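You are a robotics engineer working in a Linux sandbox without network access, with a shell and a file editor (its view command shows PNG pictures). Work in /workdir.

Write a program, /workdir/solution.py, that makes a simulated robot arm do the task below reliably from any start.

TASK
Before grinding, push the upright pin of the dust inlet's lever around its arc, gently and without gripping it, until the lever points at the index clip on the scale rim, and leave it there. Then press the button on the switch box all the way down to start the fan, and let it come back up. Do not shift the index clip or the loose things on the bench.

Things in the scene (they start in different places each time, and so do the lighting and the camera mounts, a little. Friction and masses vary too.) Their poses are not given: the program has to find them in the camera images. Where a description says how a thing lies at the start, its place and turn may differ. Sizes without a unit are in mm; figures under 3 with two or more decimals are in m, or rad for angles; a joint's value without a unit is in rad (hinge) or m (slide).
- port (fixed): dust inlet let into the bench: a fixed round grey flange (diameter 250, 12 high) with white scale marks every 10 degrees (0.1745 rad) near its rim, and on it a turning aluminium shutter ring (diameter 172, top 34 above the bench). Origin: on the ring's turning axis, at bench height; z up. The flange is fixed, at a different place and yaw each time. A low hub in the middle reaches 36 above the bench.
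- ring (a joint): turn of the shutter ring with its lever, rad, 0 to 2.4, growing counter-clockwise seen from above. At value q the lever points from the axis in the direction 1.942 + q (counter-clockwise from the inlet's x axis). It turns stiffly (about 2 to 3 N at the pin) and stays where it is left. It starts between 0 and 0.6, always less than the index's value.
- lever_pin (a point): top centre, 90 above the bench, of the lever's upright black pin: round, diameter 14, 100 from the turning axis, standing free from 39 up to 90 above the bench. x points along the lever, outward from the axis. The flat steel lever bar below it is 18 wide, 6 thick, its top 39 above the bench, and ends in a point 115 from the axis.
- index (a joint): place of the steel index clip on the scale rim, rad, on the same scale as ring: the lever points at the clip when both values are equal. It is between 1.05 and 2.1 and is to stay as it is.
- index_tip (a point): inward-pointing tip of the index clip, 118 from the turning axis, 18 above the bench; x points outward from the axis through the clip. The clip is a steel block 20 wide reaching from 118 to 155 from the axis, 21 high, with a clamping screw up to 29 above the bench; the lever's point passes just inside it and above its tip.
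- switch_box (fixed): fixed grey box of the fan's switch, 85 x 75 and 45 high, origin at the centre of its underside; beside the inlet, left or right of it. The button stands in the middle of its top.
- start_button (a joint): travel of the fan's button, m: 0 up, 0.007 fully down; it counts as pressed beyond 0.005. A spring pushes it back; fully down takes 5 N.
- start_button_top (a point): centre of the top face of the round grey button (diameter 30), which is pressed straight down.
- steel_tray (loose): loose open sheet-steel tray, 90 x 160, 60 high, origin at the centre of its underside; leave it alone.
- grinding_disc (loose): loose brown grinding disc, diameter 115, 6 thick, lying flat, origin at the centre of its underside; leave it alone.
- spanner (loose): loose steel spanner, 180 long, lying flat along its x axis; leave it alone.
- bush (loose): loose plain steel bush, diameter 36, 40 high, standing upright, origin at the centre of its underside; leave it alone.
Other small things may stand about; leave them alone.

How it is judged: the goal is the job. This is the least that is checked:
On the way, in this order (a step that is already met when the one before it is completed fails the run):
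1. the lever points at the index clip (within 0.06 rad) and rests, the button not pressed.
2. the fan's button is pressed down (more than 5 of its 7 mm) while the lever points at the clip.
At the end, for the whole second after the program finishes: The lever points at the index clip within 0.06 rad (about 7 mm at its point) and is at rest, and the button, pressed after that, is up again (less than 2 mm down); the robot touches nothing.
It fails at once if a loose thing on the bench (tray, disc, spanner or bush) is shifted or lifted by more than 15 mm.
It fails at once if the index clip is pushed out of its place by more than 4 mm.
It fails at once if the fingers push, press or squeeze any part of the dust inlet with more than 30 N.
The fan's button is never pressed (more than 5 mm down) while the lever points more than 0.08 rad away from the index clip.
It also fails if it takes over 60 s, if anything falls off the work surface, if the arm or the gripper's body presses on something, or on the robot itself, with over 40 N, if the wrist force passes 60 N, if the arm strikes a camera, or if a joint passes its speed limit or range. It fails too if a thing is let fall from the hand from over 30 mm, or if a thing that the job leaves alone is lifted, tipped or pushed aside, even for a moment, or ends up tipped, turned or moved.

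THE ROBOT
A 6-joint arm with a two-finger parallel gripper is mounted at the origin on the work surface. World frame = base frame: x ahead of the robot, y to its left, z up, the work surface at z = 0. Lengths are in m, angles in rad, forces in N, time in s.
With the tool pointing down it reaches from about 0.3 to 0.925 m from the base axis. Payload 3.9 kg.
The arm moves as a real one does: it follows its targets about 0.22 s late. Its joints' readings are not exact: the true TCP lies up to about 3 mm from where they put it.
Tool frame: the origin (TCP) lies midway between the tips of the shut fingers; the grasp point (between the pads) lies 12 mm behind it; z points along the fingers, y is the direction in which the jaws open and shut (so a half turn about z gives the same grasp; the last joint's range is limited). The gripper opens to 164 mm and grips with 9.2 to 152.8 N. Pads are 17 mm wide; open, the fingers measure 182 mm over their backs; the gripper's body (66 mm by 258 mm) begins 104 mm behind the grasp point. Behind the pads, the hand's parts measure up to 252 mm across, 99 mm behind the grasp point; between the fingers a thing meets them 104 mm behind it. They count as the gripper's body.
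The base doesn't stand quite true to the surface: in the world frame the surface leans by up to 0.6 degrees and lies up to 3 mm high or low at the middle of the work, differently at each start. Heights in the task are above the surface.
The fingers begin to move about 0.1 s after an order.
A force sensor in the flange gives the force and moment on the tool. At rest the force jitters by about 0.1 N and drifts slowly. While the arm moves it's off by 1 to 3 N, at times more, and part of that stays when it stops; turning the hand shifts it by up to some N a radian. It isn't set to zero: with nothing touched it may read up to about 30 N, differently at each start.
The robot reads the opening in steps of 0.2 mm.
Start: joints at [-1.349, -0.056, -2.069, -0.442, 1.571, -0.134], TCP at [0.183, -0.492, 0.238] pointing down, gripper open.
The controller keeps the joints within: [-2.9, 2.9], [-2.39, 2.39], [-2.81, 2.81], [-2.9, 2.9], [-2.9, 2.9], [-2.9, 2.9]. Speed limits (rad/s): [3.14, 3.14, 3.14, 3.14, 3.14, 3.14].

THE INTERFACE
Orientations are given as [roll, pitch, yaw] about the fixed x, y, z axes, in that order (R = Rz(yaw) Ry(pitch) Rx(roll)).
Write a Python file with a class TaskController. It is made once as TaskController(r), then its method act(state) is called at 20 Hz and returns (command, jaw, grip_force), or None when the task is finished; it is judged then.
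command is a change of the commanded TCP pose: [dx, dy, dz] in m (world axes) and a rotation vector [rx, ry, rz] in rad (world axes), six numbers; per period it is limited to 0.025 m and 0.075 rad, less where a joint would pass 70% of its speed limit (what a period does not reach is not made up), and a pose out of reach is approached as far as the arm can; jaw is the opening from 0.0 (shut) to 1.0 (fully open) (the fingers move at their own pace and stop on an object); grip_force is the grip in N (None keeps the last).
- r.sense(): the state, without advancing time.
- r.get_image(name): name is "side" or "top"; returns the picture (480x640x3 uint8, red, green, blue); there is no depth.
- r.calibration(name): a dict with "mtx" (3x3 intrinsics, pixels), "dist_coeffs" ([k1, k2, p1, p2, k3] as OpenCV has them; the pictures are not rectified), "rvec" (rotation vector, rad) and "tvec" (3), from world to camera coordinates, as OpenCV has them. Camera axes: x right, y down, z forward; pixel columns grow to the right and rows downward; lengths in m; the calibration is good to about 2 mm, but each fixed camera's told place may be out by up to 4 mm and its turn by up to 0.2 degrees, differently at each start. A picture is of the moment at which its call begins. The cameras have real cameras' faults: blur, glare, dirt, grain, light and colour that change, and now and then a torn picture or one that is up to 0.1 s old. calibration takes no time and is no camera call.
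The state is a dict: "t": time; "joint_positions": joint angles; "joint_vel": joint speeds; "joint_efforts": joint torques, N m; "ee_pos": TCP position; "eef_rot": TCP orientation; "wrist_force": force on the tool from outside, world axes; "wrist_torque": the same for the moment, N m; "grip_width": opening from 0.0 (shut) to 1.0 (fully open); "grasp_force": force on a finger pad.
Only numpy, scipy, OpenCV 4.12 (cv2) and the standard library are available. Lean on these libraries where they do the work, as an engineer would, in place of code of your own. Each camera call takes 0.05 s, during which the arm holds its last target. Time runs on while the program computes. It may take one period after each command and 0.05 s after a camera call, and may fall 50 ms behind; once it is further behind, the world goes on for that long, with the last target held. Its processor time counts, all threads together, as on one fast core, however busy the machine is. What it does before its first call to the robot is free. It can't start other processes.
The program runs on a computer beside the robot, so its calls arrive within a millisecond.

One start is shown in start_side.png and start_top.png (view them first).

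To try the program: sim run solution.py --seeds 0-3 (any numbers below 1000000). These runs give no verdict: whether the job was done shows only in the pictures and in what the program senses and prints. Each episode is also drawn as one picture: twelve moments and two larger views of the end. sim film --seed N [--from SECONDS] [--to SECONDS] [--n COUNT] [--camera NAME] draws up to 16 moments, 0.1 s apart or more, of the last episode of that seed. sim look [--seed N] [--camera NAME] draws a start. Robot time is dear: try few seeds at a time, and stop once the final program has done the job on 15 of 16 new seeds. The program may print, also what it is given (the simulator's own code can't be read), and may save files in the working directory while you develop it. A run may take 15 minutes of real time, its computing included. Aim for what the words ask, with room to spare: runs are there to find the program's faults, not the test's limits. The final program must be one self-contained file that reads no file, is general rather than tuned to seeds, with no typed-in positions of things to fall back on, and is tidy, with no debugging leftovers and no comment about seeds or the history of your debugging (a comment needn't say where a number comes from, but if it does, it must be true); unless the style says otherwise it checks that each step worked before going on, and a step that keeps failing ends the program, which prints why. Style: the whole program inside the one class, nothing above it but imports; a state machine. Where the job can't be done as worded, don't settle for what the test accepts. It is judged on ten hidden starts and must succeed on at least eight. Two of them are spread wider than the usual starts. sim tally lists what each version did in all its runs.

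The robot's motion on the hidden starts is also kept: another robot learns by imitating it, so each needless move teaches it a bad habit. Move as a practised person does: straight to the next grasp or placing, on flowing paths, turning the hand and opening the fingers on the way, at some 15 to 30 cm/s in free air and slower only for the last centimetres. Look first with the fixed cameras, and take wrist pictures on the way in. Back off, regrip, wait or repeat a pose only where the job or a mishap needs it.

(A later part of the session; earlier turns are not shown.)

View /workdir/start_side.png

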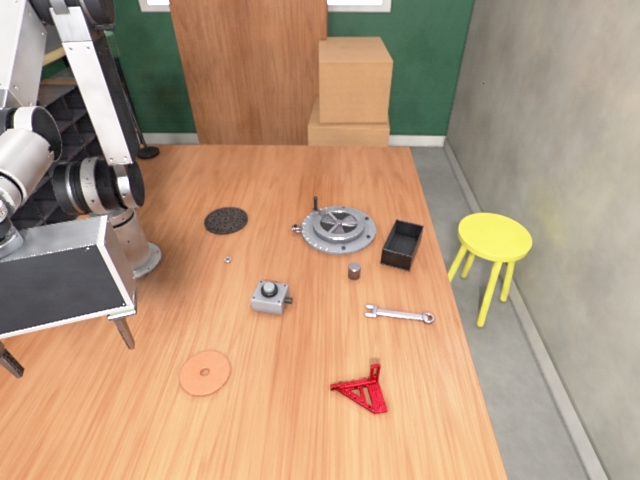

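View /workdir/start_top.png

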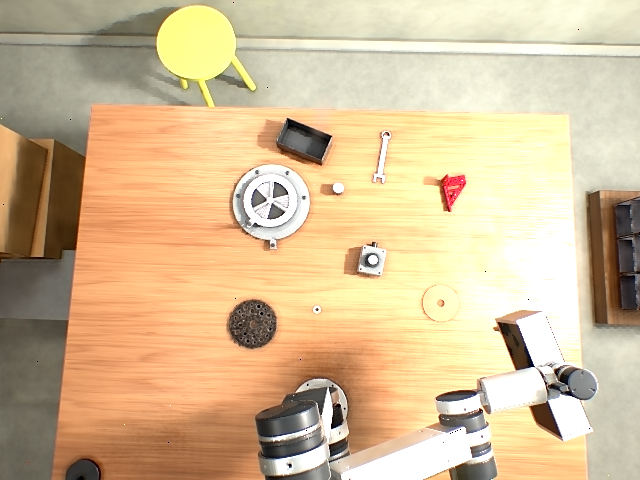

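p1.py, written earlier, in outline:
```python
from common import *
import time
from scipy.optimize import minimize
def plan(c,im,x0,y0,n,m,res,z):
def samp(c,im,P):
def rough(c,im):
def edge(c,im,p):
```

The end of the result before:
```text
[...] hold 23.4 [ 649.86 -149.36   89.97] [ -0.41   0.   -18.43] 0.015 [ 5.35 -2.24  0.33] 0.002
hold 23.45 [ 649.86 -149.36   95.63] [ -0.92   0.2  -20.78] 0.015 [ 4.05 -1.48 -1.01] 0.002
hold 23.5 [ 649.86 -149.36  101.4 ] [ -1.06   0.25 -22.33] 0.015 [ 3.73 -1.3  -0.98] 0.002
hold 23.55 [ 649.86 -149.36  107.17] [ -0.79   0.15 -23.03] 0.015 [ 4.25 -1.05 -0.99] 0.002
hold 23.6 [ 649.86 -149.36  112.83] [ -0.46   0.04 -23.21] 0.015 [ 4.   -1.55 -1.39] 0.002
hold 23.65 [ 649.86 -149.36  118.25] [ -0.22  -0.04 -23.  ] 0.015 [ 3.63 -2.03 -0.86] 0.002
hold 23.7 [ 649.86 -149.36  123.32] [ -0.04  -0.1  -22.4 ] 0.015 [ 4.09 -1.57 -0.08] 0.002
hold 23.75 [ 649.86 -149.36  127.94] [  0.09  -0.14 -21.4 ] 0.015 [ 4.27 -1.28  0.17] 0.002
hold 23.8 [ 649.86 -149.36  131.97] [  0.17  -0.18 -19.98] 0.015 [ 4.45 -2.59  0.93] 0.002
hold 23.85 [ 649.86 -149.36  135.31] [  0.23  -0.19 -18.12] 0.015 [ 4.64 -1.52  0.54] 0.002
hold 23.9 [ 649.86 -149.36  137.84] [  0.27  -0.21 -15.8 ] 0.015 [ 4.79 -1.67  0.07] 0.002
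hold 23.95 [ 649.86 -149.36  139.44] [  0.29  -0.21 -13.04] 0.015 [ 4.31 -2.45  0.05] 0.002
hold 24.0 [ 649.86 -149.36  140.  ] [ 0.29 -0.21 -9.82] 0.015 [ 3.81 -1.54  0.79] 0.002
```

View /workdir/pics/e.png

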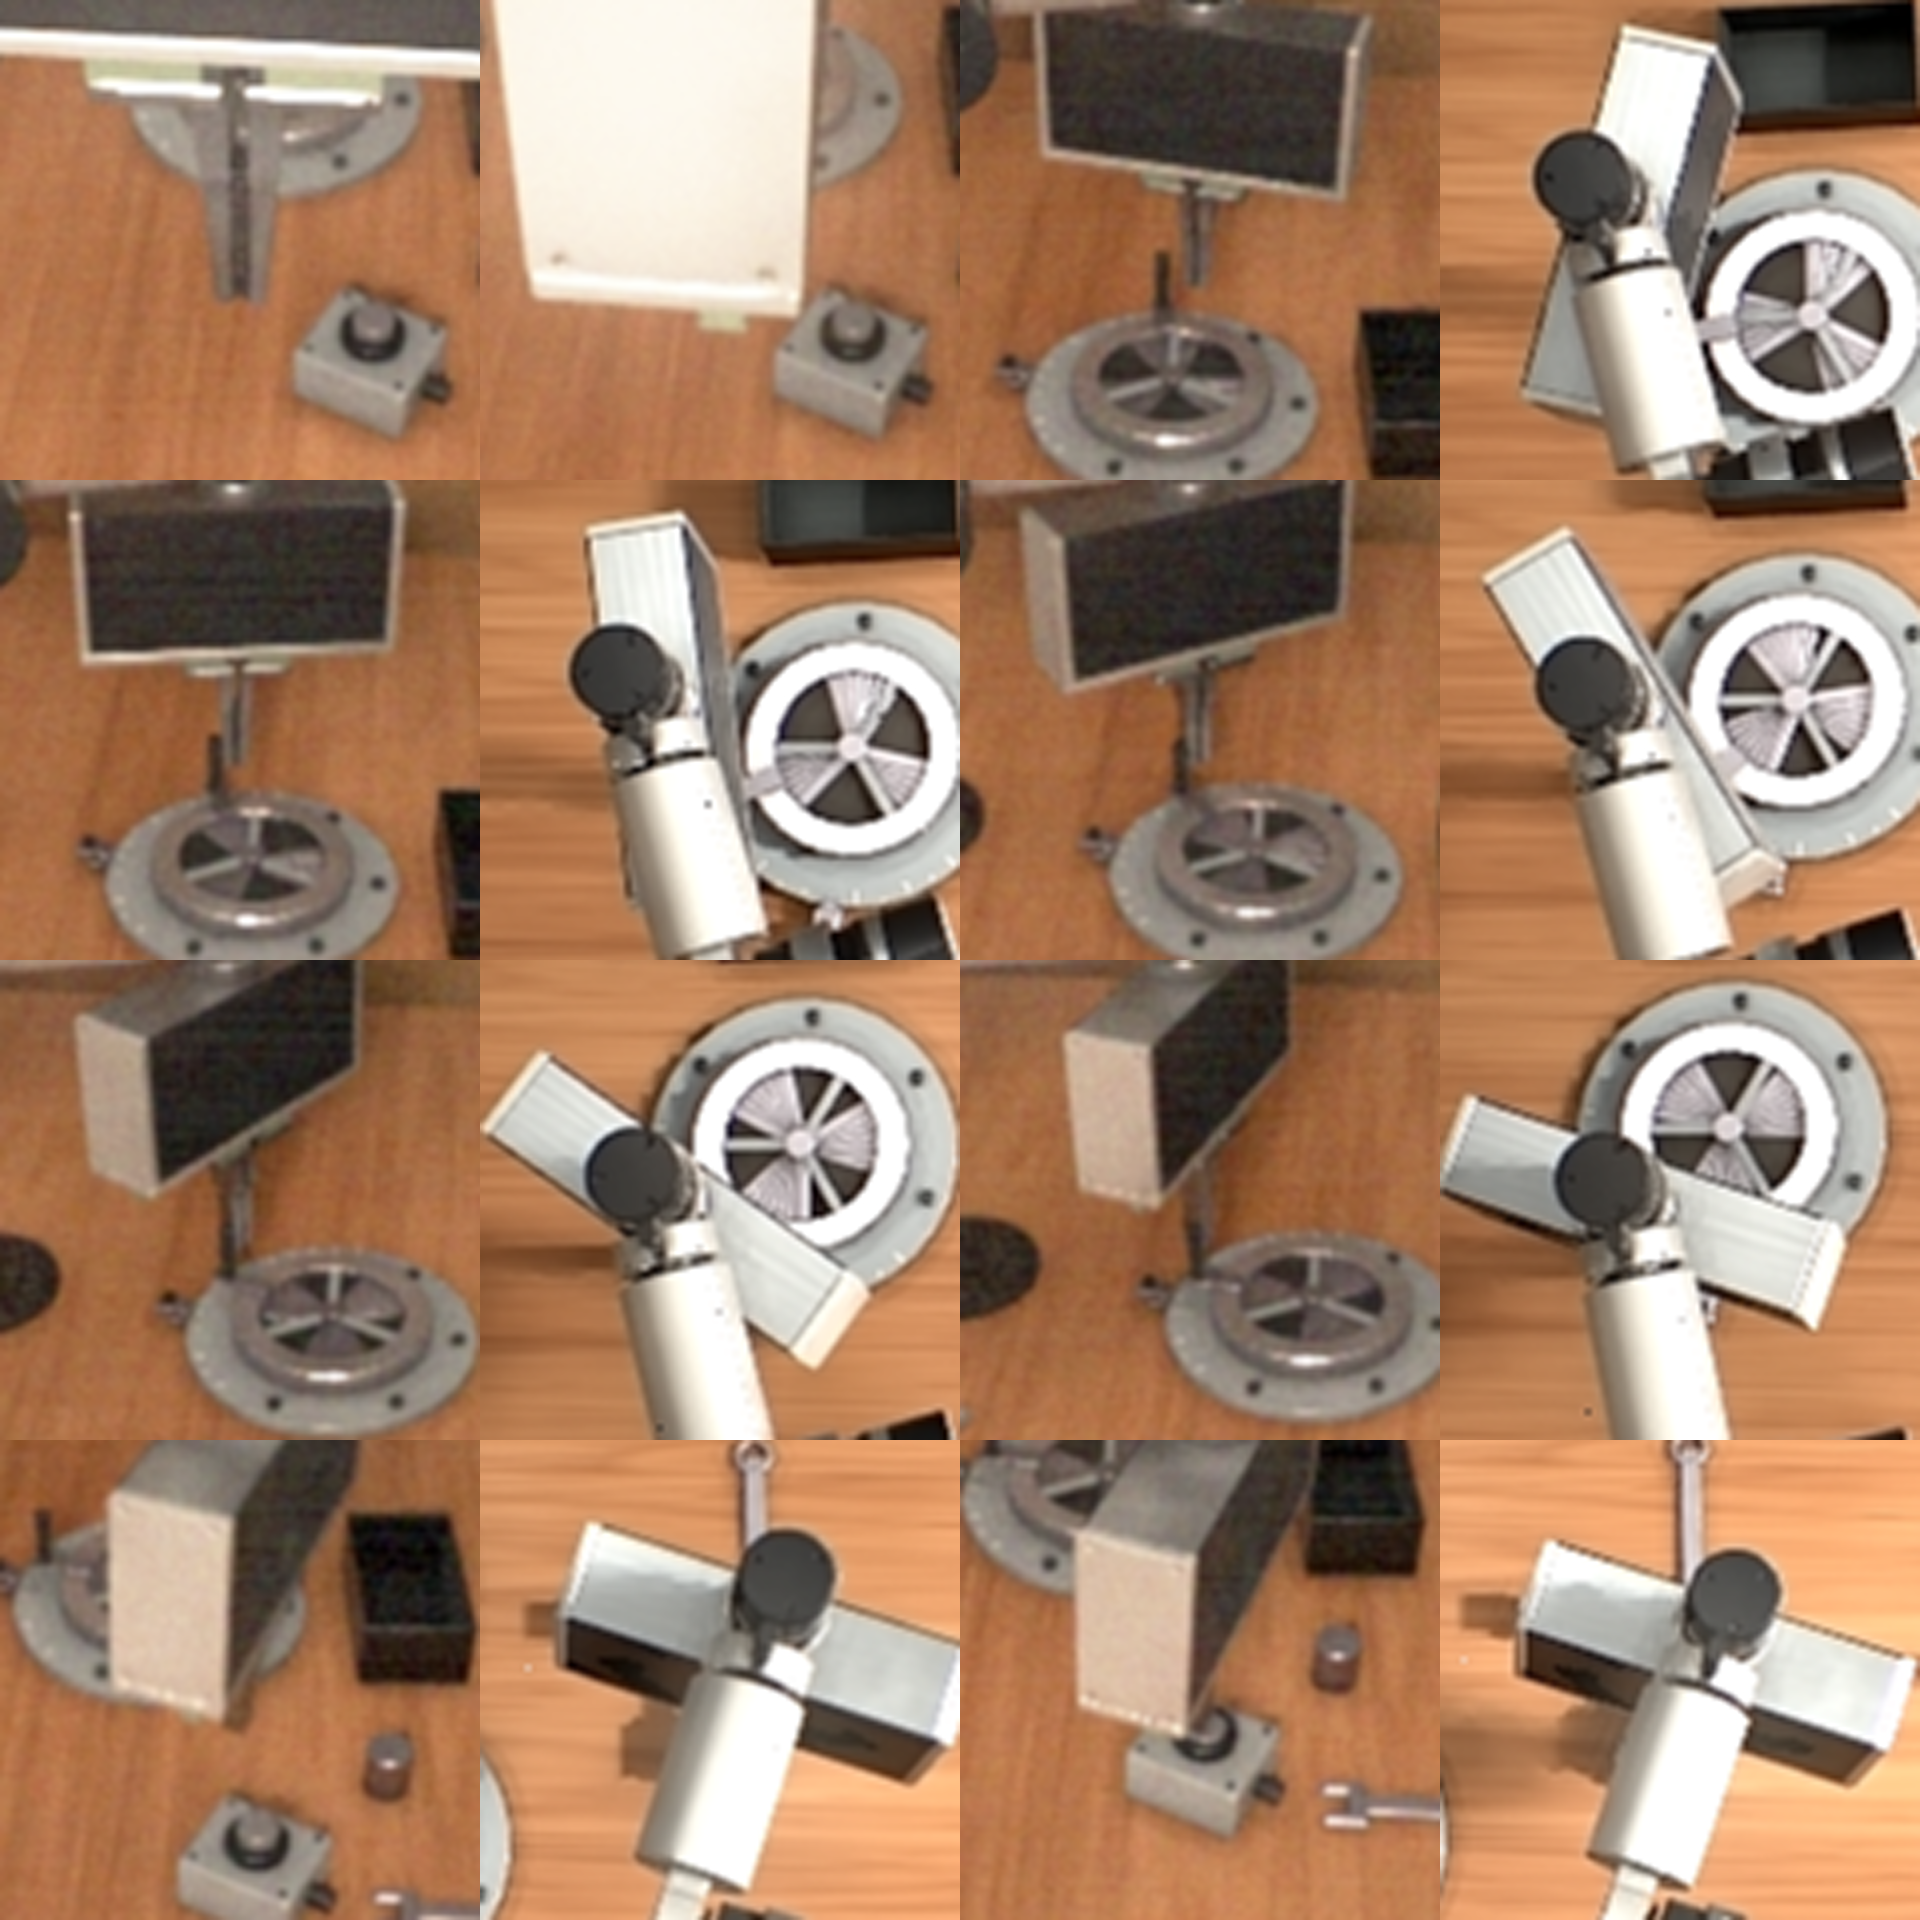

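```bash
cd /workdir; cat > p2.py <<'E'
from p1 import *
out=pickle.load(open('p1.pkl','rb'))
def pol(c,im,p,a,off,z):
    n=np.stack([np.cos(a),np.sin(a)],-1);t=np.stack([-np.sin(a),np.cos(a)],-1)
    xy=p+n[...,None,:]*off[:,:1]+t[...,None,:]*off[:,1:]
    return samp(c,im,np.concatenate([xy,np.full(xy.shape[:-1]+(1,),z)],-1))
def circ(r,n=8): a=np.arange(n)*2*np.pi/n;return r*np.c_[np.cos(a),np.sin(a)]
def spot(c,g,p,a,r,z):
    return pol(c,g,p,a,circ(.008)+[r,0],z).mean(-1)-pol(c,g,p,a,circ(.002)+[r,0],z).mean(-1)
k=np.arange(-320,320)*.0005;G=np.stack(np.meshgrid(k,-k),-1).reshape(-1,2)
A={}
res={}
for s in range(24):
    d=load(s);cal=d['cal'];im={c:np.mean(d[c],0).astype(np.float32) for c in cal};g={c:np.log(im[c].mean(2)+20) for c in cal};p={c:out[s][c][0] for c in cal}
    a=np.arange(1.2,3.3,.004)
    sc=sum(pol(cal['side'],g['side'],p['side'],a,np.array([[.1,0]]),z)[:,0] for z in np.linspace(.05,.08,8));lev=a[sc.argmin()]
    y=np.arange(-1.2,1.2,.004);ys={};cs={}
    for c in cal: ys[c]=sum(spot(cal[c],g[c],p[c],y+b,.106,.014) for b in np.radians([-83,-28,28,83]))*((y<lev-1.8)&(y>lev-2.7))
    yaw=y[(ys['top']+ys['side']).argmax()]
    a=yaw+1.942+np.arange(.9,2.25,.004)
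    for c in cal: cs[c]=spot(cal[c],g[c],p[c],a,.142,.028)
    clip=a[(cs['top']+cs['side']).argmax()]
    print(s,'lev %.3f blades %.3f yaw %.3f %.3f q %.2f clip %.3f %.3f idx %.2f'%(lev,out[s]['top'][1]+np.pi/3+2*np.pi/3*round((lev-out[s]['top'][1]-np.pi/3)/(2*np.pi/3)),y[ys['top'].argmax()],y[ys['side'].argmax()],lev-yaw-1.942,a[cs['top'].argmax()],a[cs['side'].argmax()],clip-yaw-1.942))
    res[s]=(lev,yaw,clip)
    def view(c,ang,z):
        R=np.array([[np.cos(ang),-np.sin(ang)],[np.sin(ang),np.cos(ang)]]);P=np.c_[p[c]+G@R.T,np.full(len(G),z)].reshape(640,640,3);return samp(cal[c],im[c],P)
    for c in cal:
        for n,ang,z in(('lev',lev,.03),('yaw',yaw,.013),('clip',clip,.026)): A.setdefault((c,n),[]).append(view(c,ang,z))
pickle.dump(res,open('p2.pkl','wb'))
cv2.imwrite('pics/avg.png',np.vstack([np.hstack([np.mean(A[c,n],0)[:,:,::-1].clip(0,255).astype(np.uint8) for n in('lev','yaw','clip')]) for c in('top','side')]))
E
python3 p2.py
```

View /workdir/pics/avg.png

```text
0 lev 1.600 blades 1.646 yaw -0.604 -0.608 q 0.27 clip 3.462 3.510 idx 2.13
1 lev 2.884 blades 2.978 yaw 0.500 0.484 q 0.45 clip 4.090 4.122 idx 1.67
2 lev 2.016 blades 2.038 yaw -0.496 -0.500 q 0.57 clip 2.998 3.026 idx 1.56
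3 lev 2.404 blades 2.415 yaw 0.096 0.100 q 0.37 clip 3.578 3.634 idx 1.54
4 lev 1.732 blades 1.769 yaw -0.520 -0.512 q 0.31 clip 3.014 3.038 idx 1.59
5 lev 2.224 blades 2.249 yaw -0.260 -0.244 q 0.54 clip 2.970 3.018 idx 1.28
6 lev 2.136 blades 2.188 yaw -0.168 -0.156 q 0.35 clip 2.954 2.982 idx 1.18
7 lev 1.956 blades 1.947 yaw -0.340 -0.328 q 0.35 clip 3.146 3.198 idx 1.54
8 lev 2.408 blades 2.365 yaw 0.344 0.356 q 0.12 clip 3.750 3.754 idx 1.46
9 lev 2.848 blades 2.850 yaw 0.336 0.352 q 0.57 clip 4.070 4.082 idx 1.79
10 lev 1.720 blades 1.742 yaw -0.420 -0.412 q 0.19 clip 2.778 2.866 idx 1.35
11 lev 1.724 blades 1.750 yaw -0.568 -0.564 q 0.35 clip 2.674 2.678 idx 1.30
12 lev 2.116 blades 2.179 yaw -0.388 -0.396 q 0.56 clip 3.274 3.330 idx 1.73
13 lev 2.232 blades 2.292 yaw -0.288 -0.292 q 0.58 clip 2.738 2.750 idx 1.08
14 lev 2.424 blades 2.387 yaw 0.440 0.444 q 0.04 clip 3.570 3.626 idx 1.19
15 lev 1.856 blades 1.938 yaw -0.552 -0.532 q 0.46 clip 2.830 2.838 idx 1.44
16 lev 1.988 blades 2.034 yaw -0.188 -0.168 q 0.23 clip 3.606 3.646 idx 1.85
17 lev 2.304 blades 2.287 yaw -0.164 -0.176 q 0.53 clip 3.258 3.322 idx 1.49
18 lev 1.524 blades 1.517 yaw -0.496 -0.496 q 0.08 clip 2.890 2.918 idx 1.45
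19 lev 1.752 blades 1.800 yaw -0.536 -0.532 q 0.34 clip 2.950 2.974 idx 1.55
20 lev 2.276 blades 2.293 yaw 0.136 0.156 q 0.19 clip 3.734 3.774 idx 1.66
21 lev 1.744 blades 1.773 yaw -0.504 -0.508 q 0.31 clip 3.302 3.322 idx 1.87
22 lev 2.400 blades 2.390 yaw 0.176 0.176 q 0.28 clip 4.046 4.082 idx 1.94
23 lev 1.508 blades 1.468 yaw -0.480 -0.512 q 0.05 clip 3.398 3.458 idx 1.94
```

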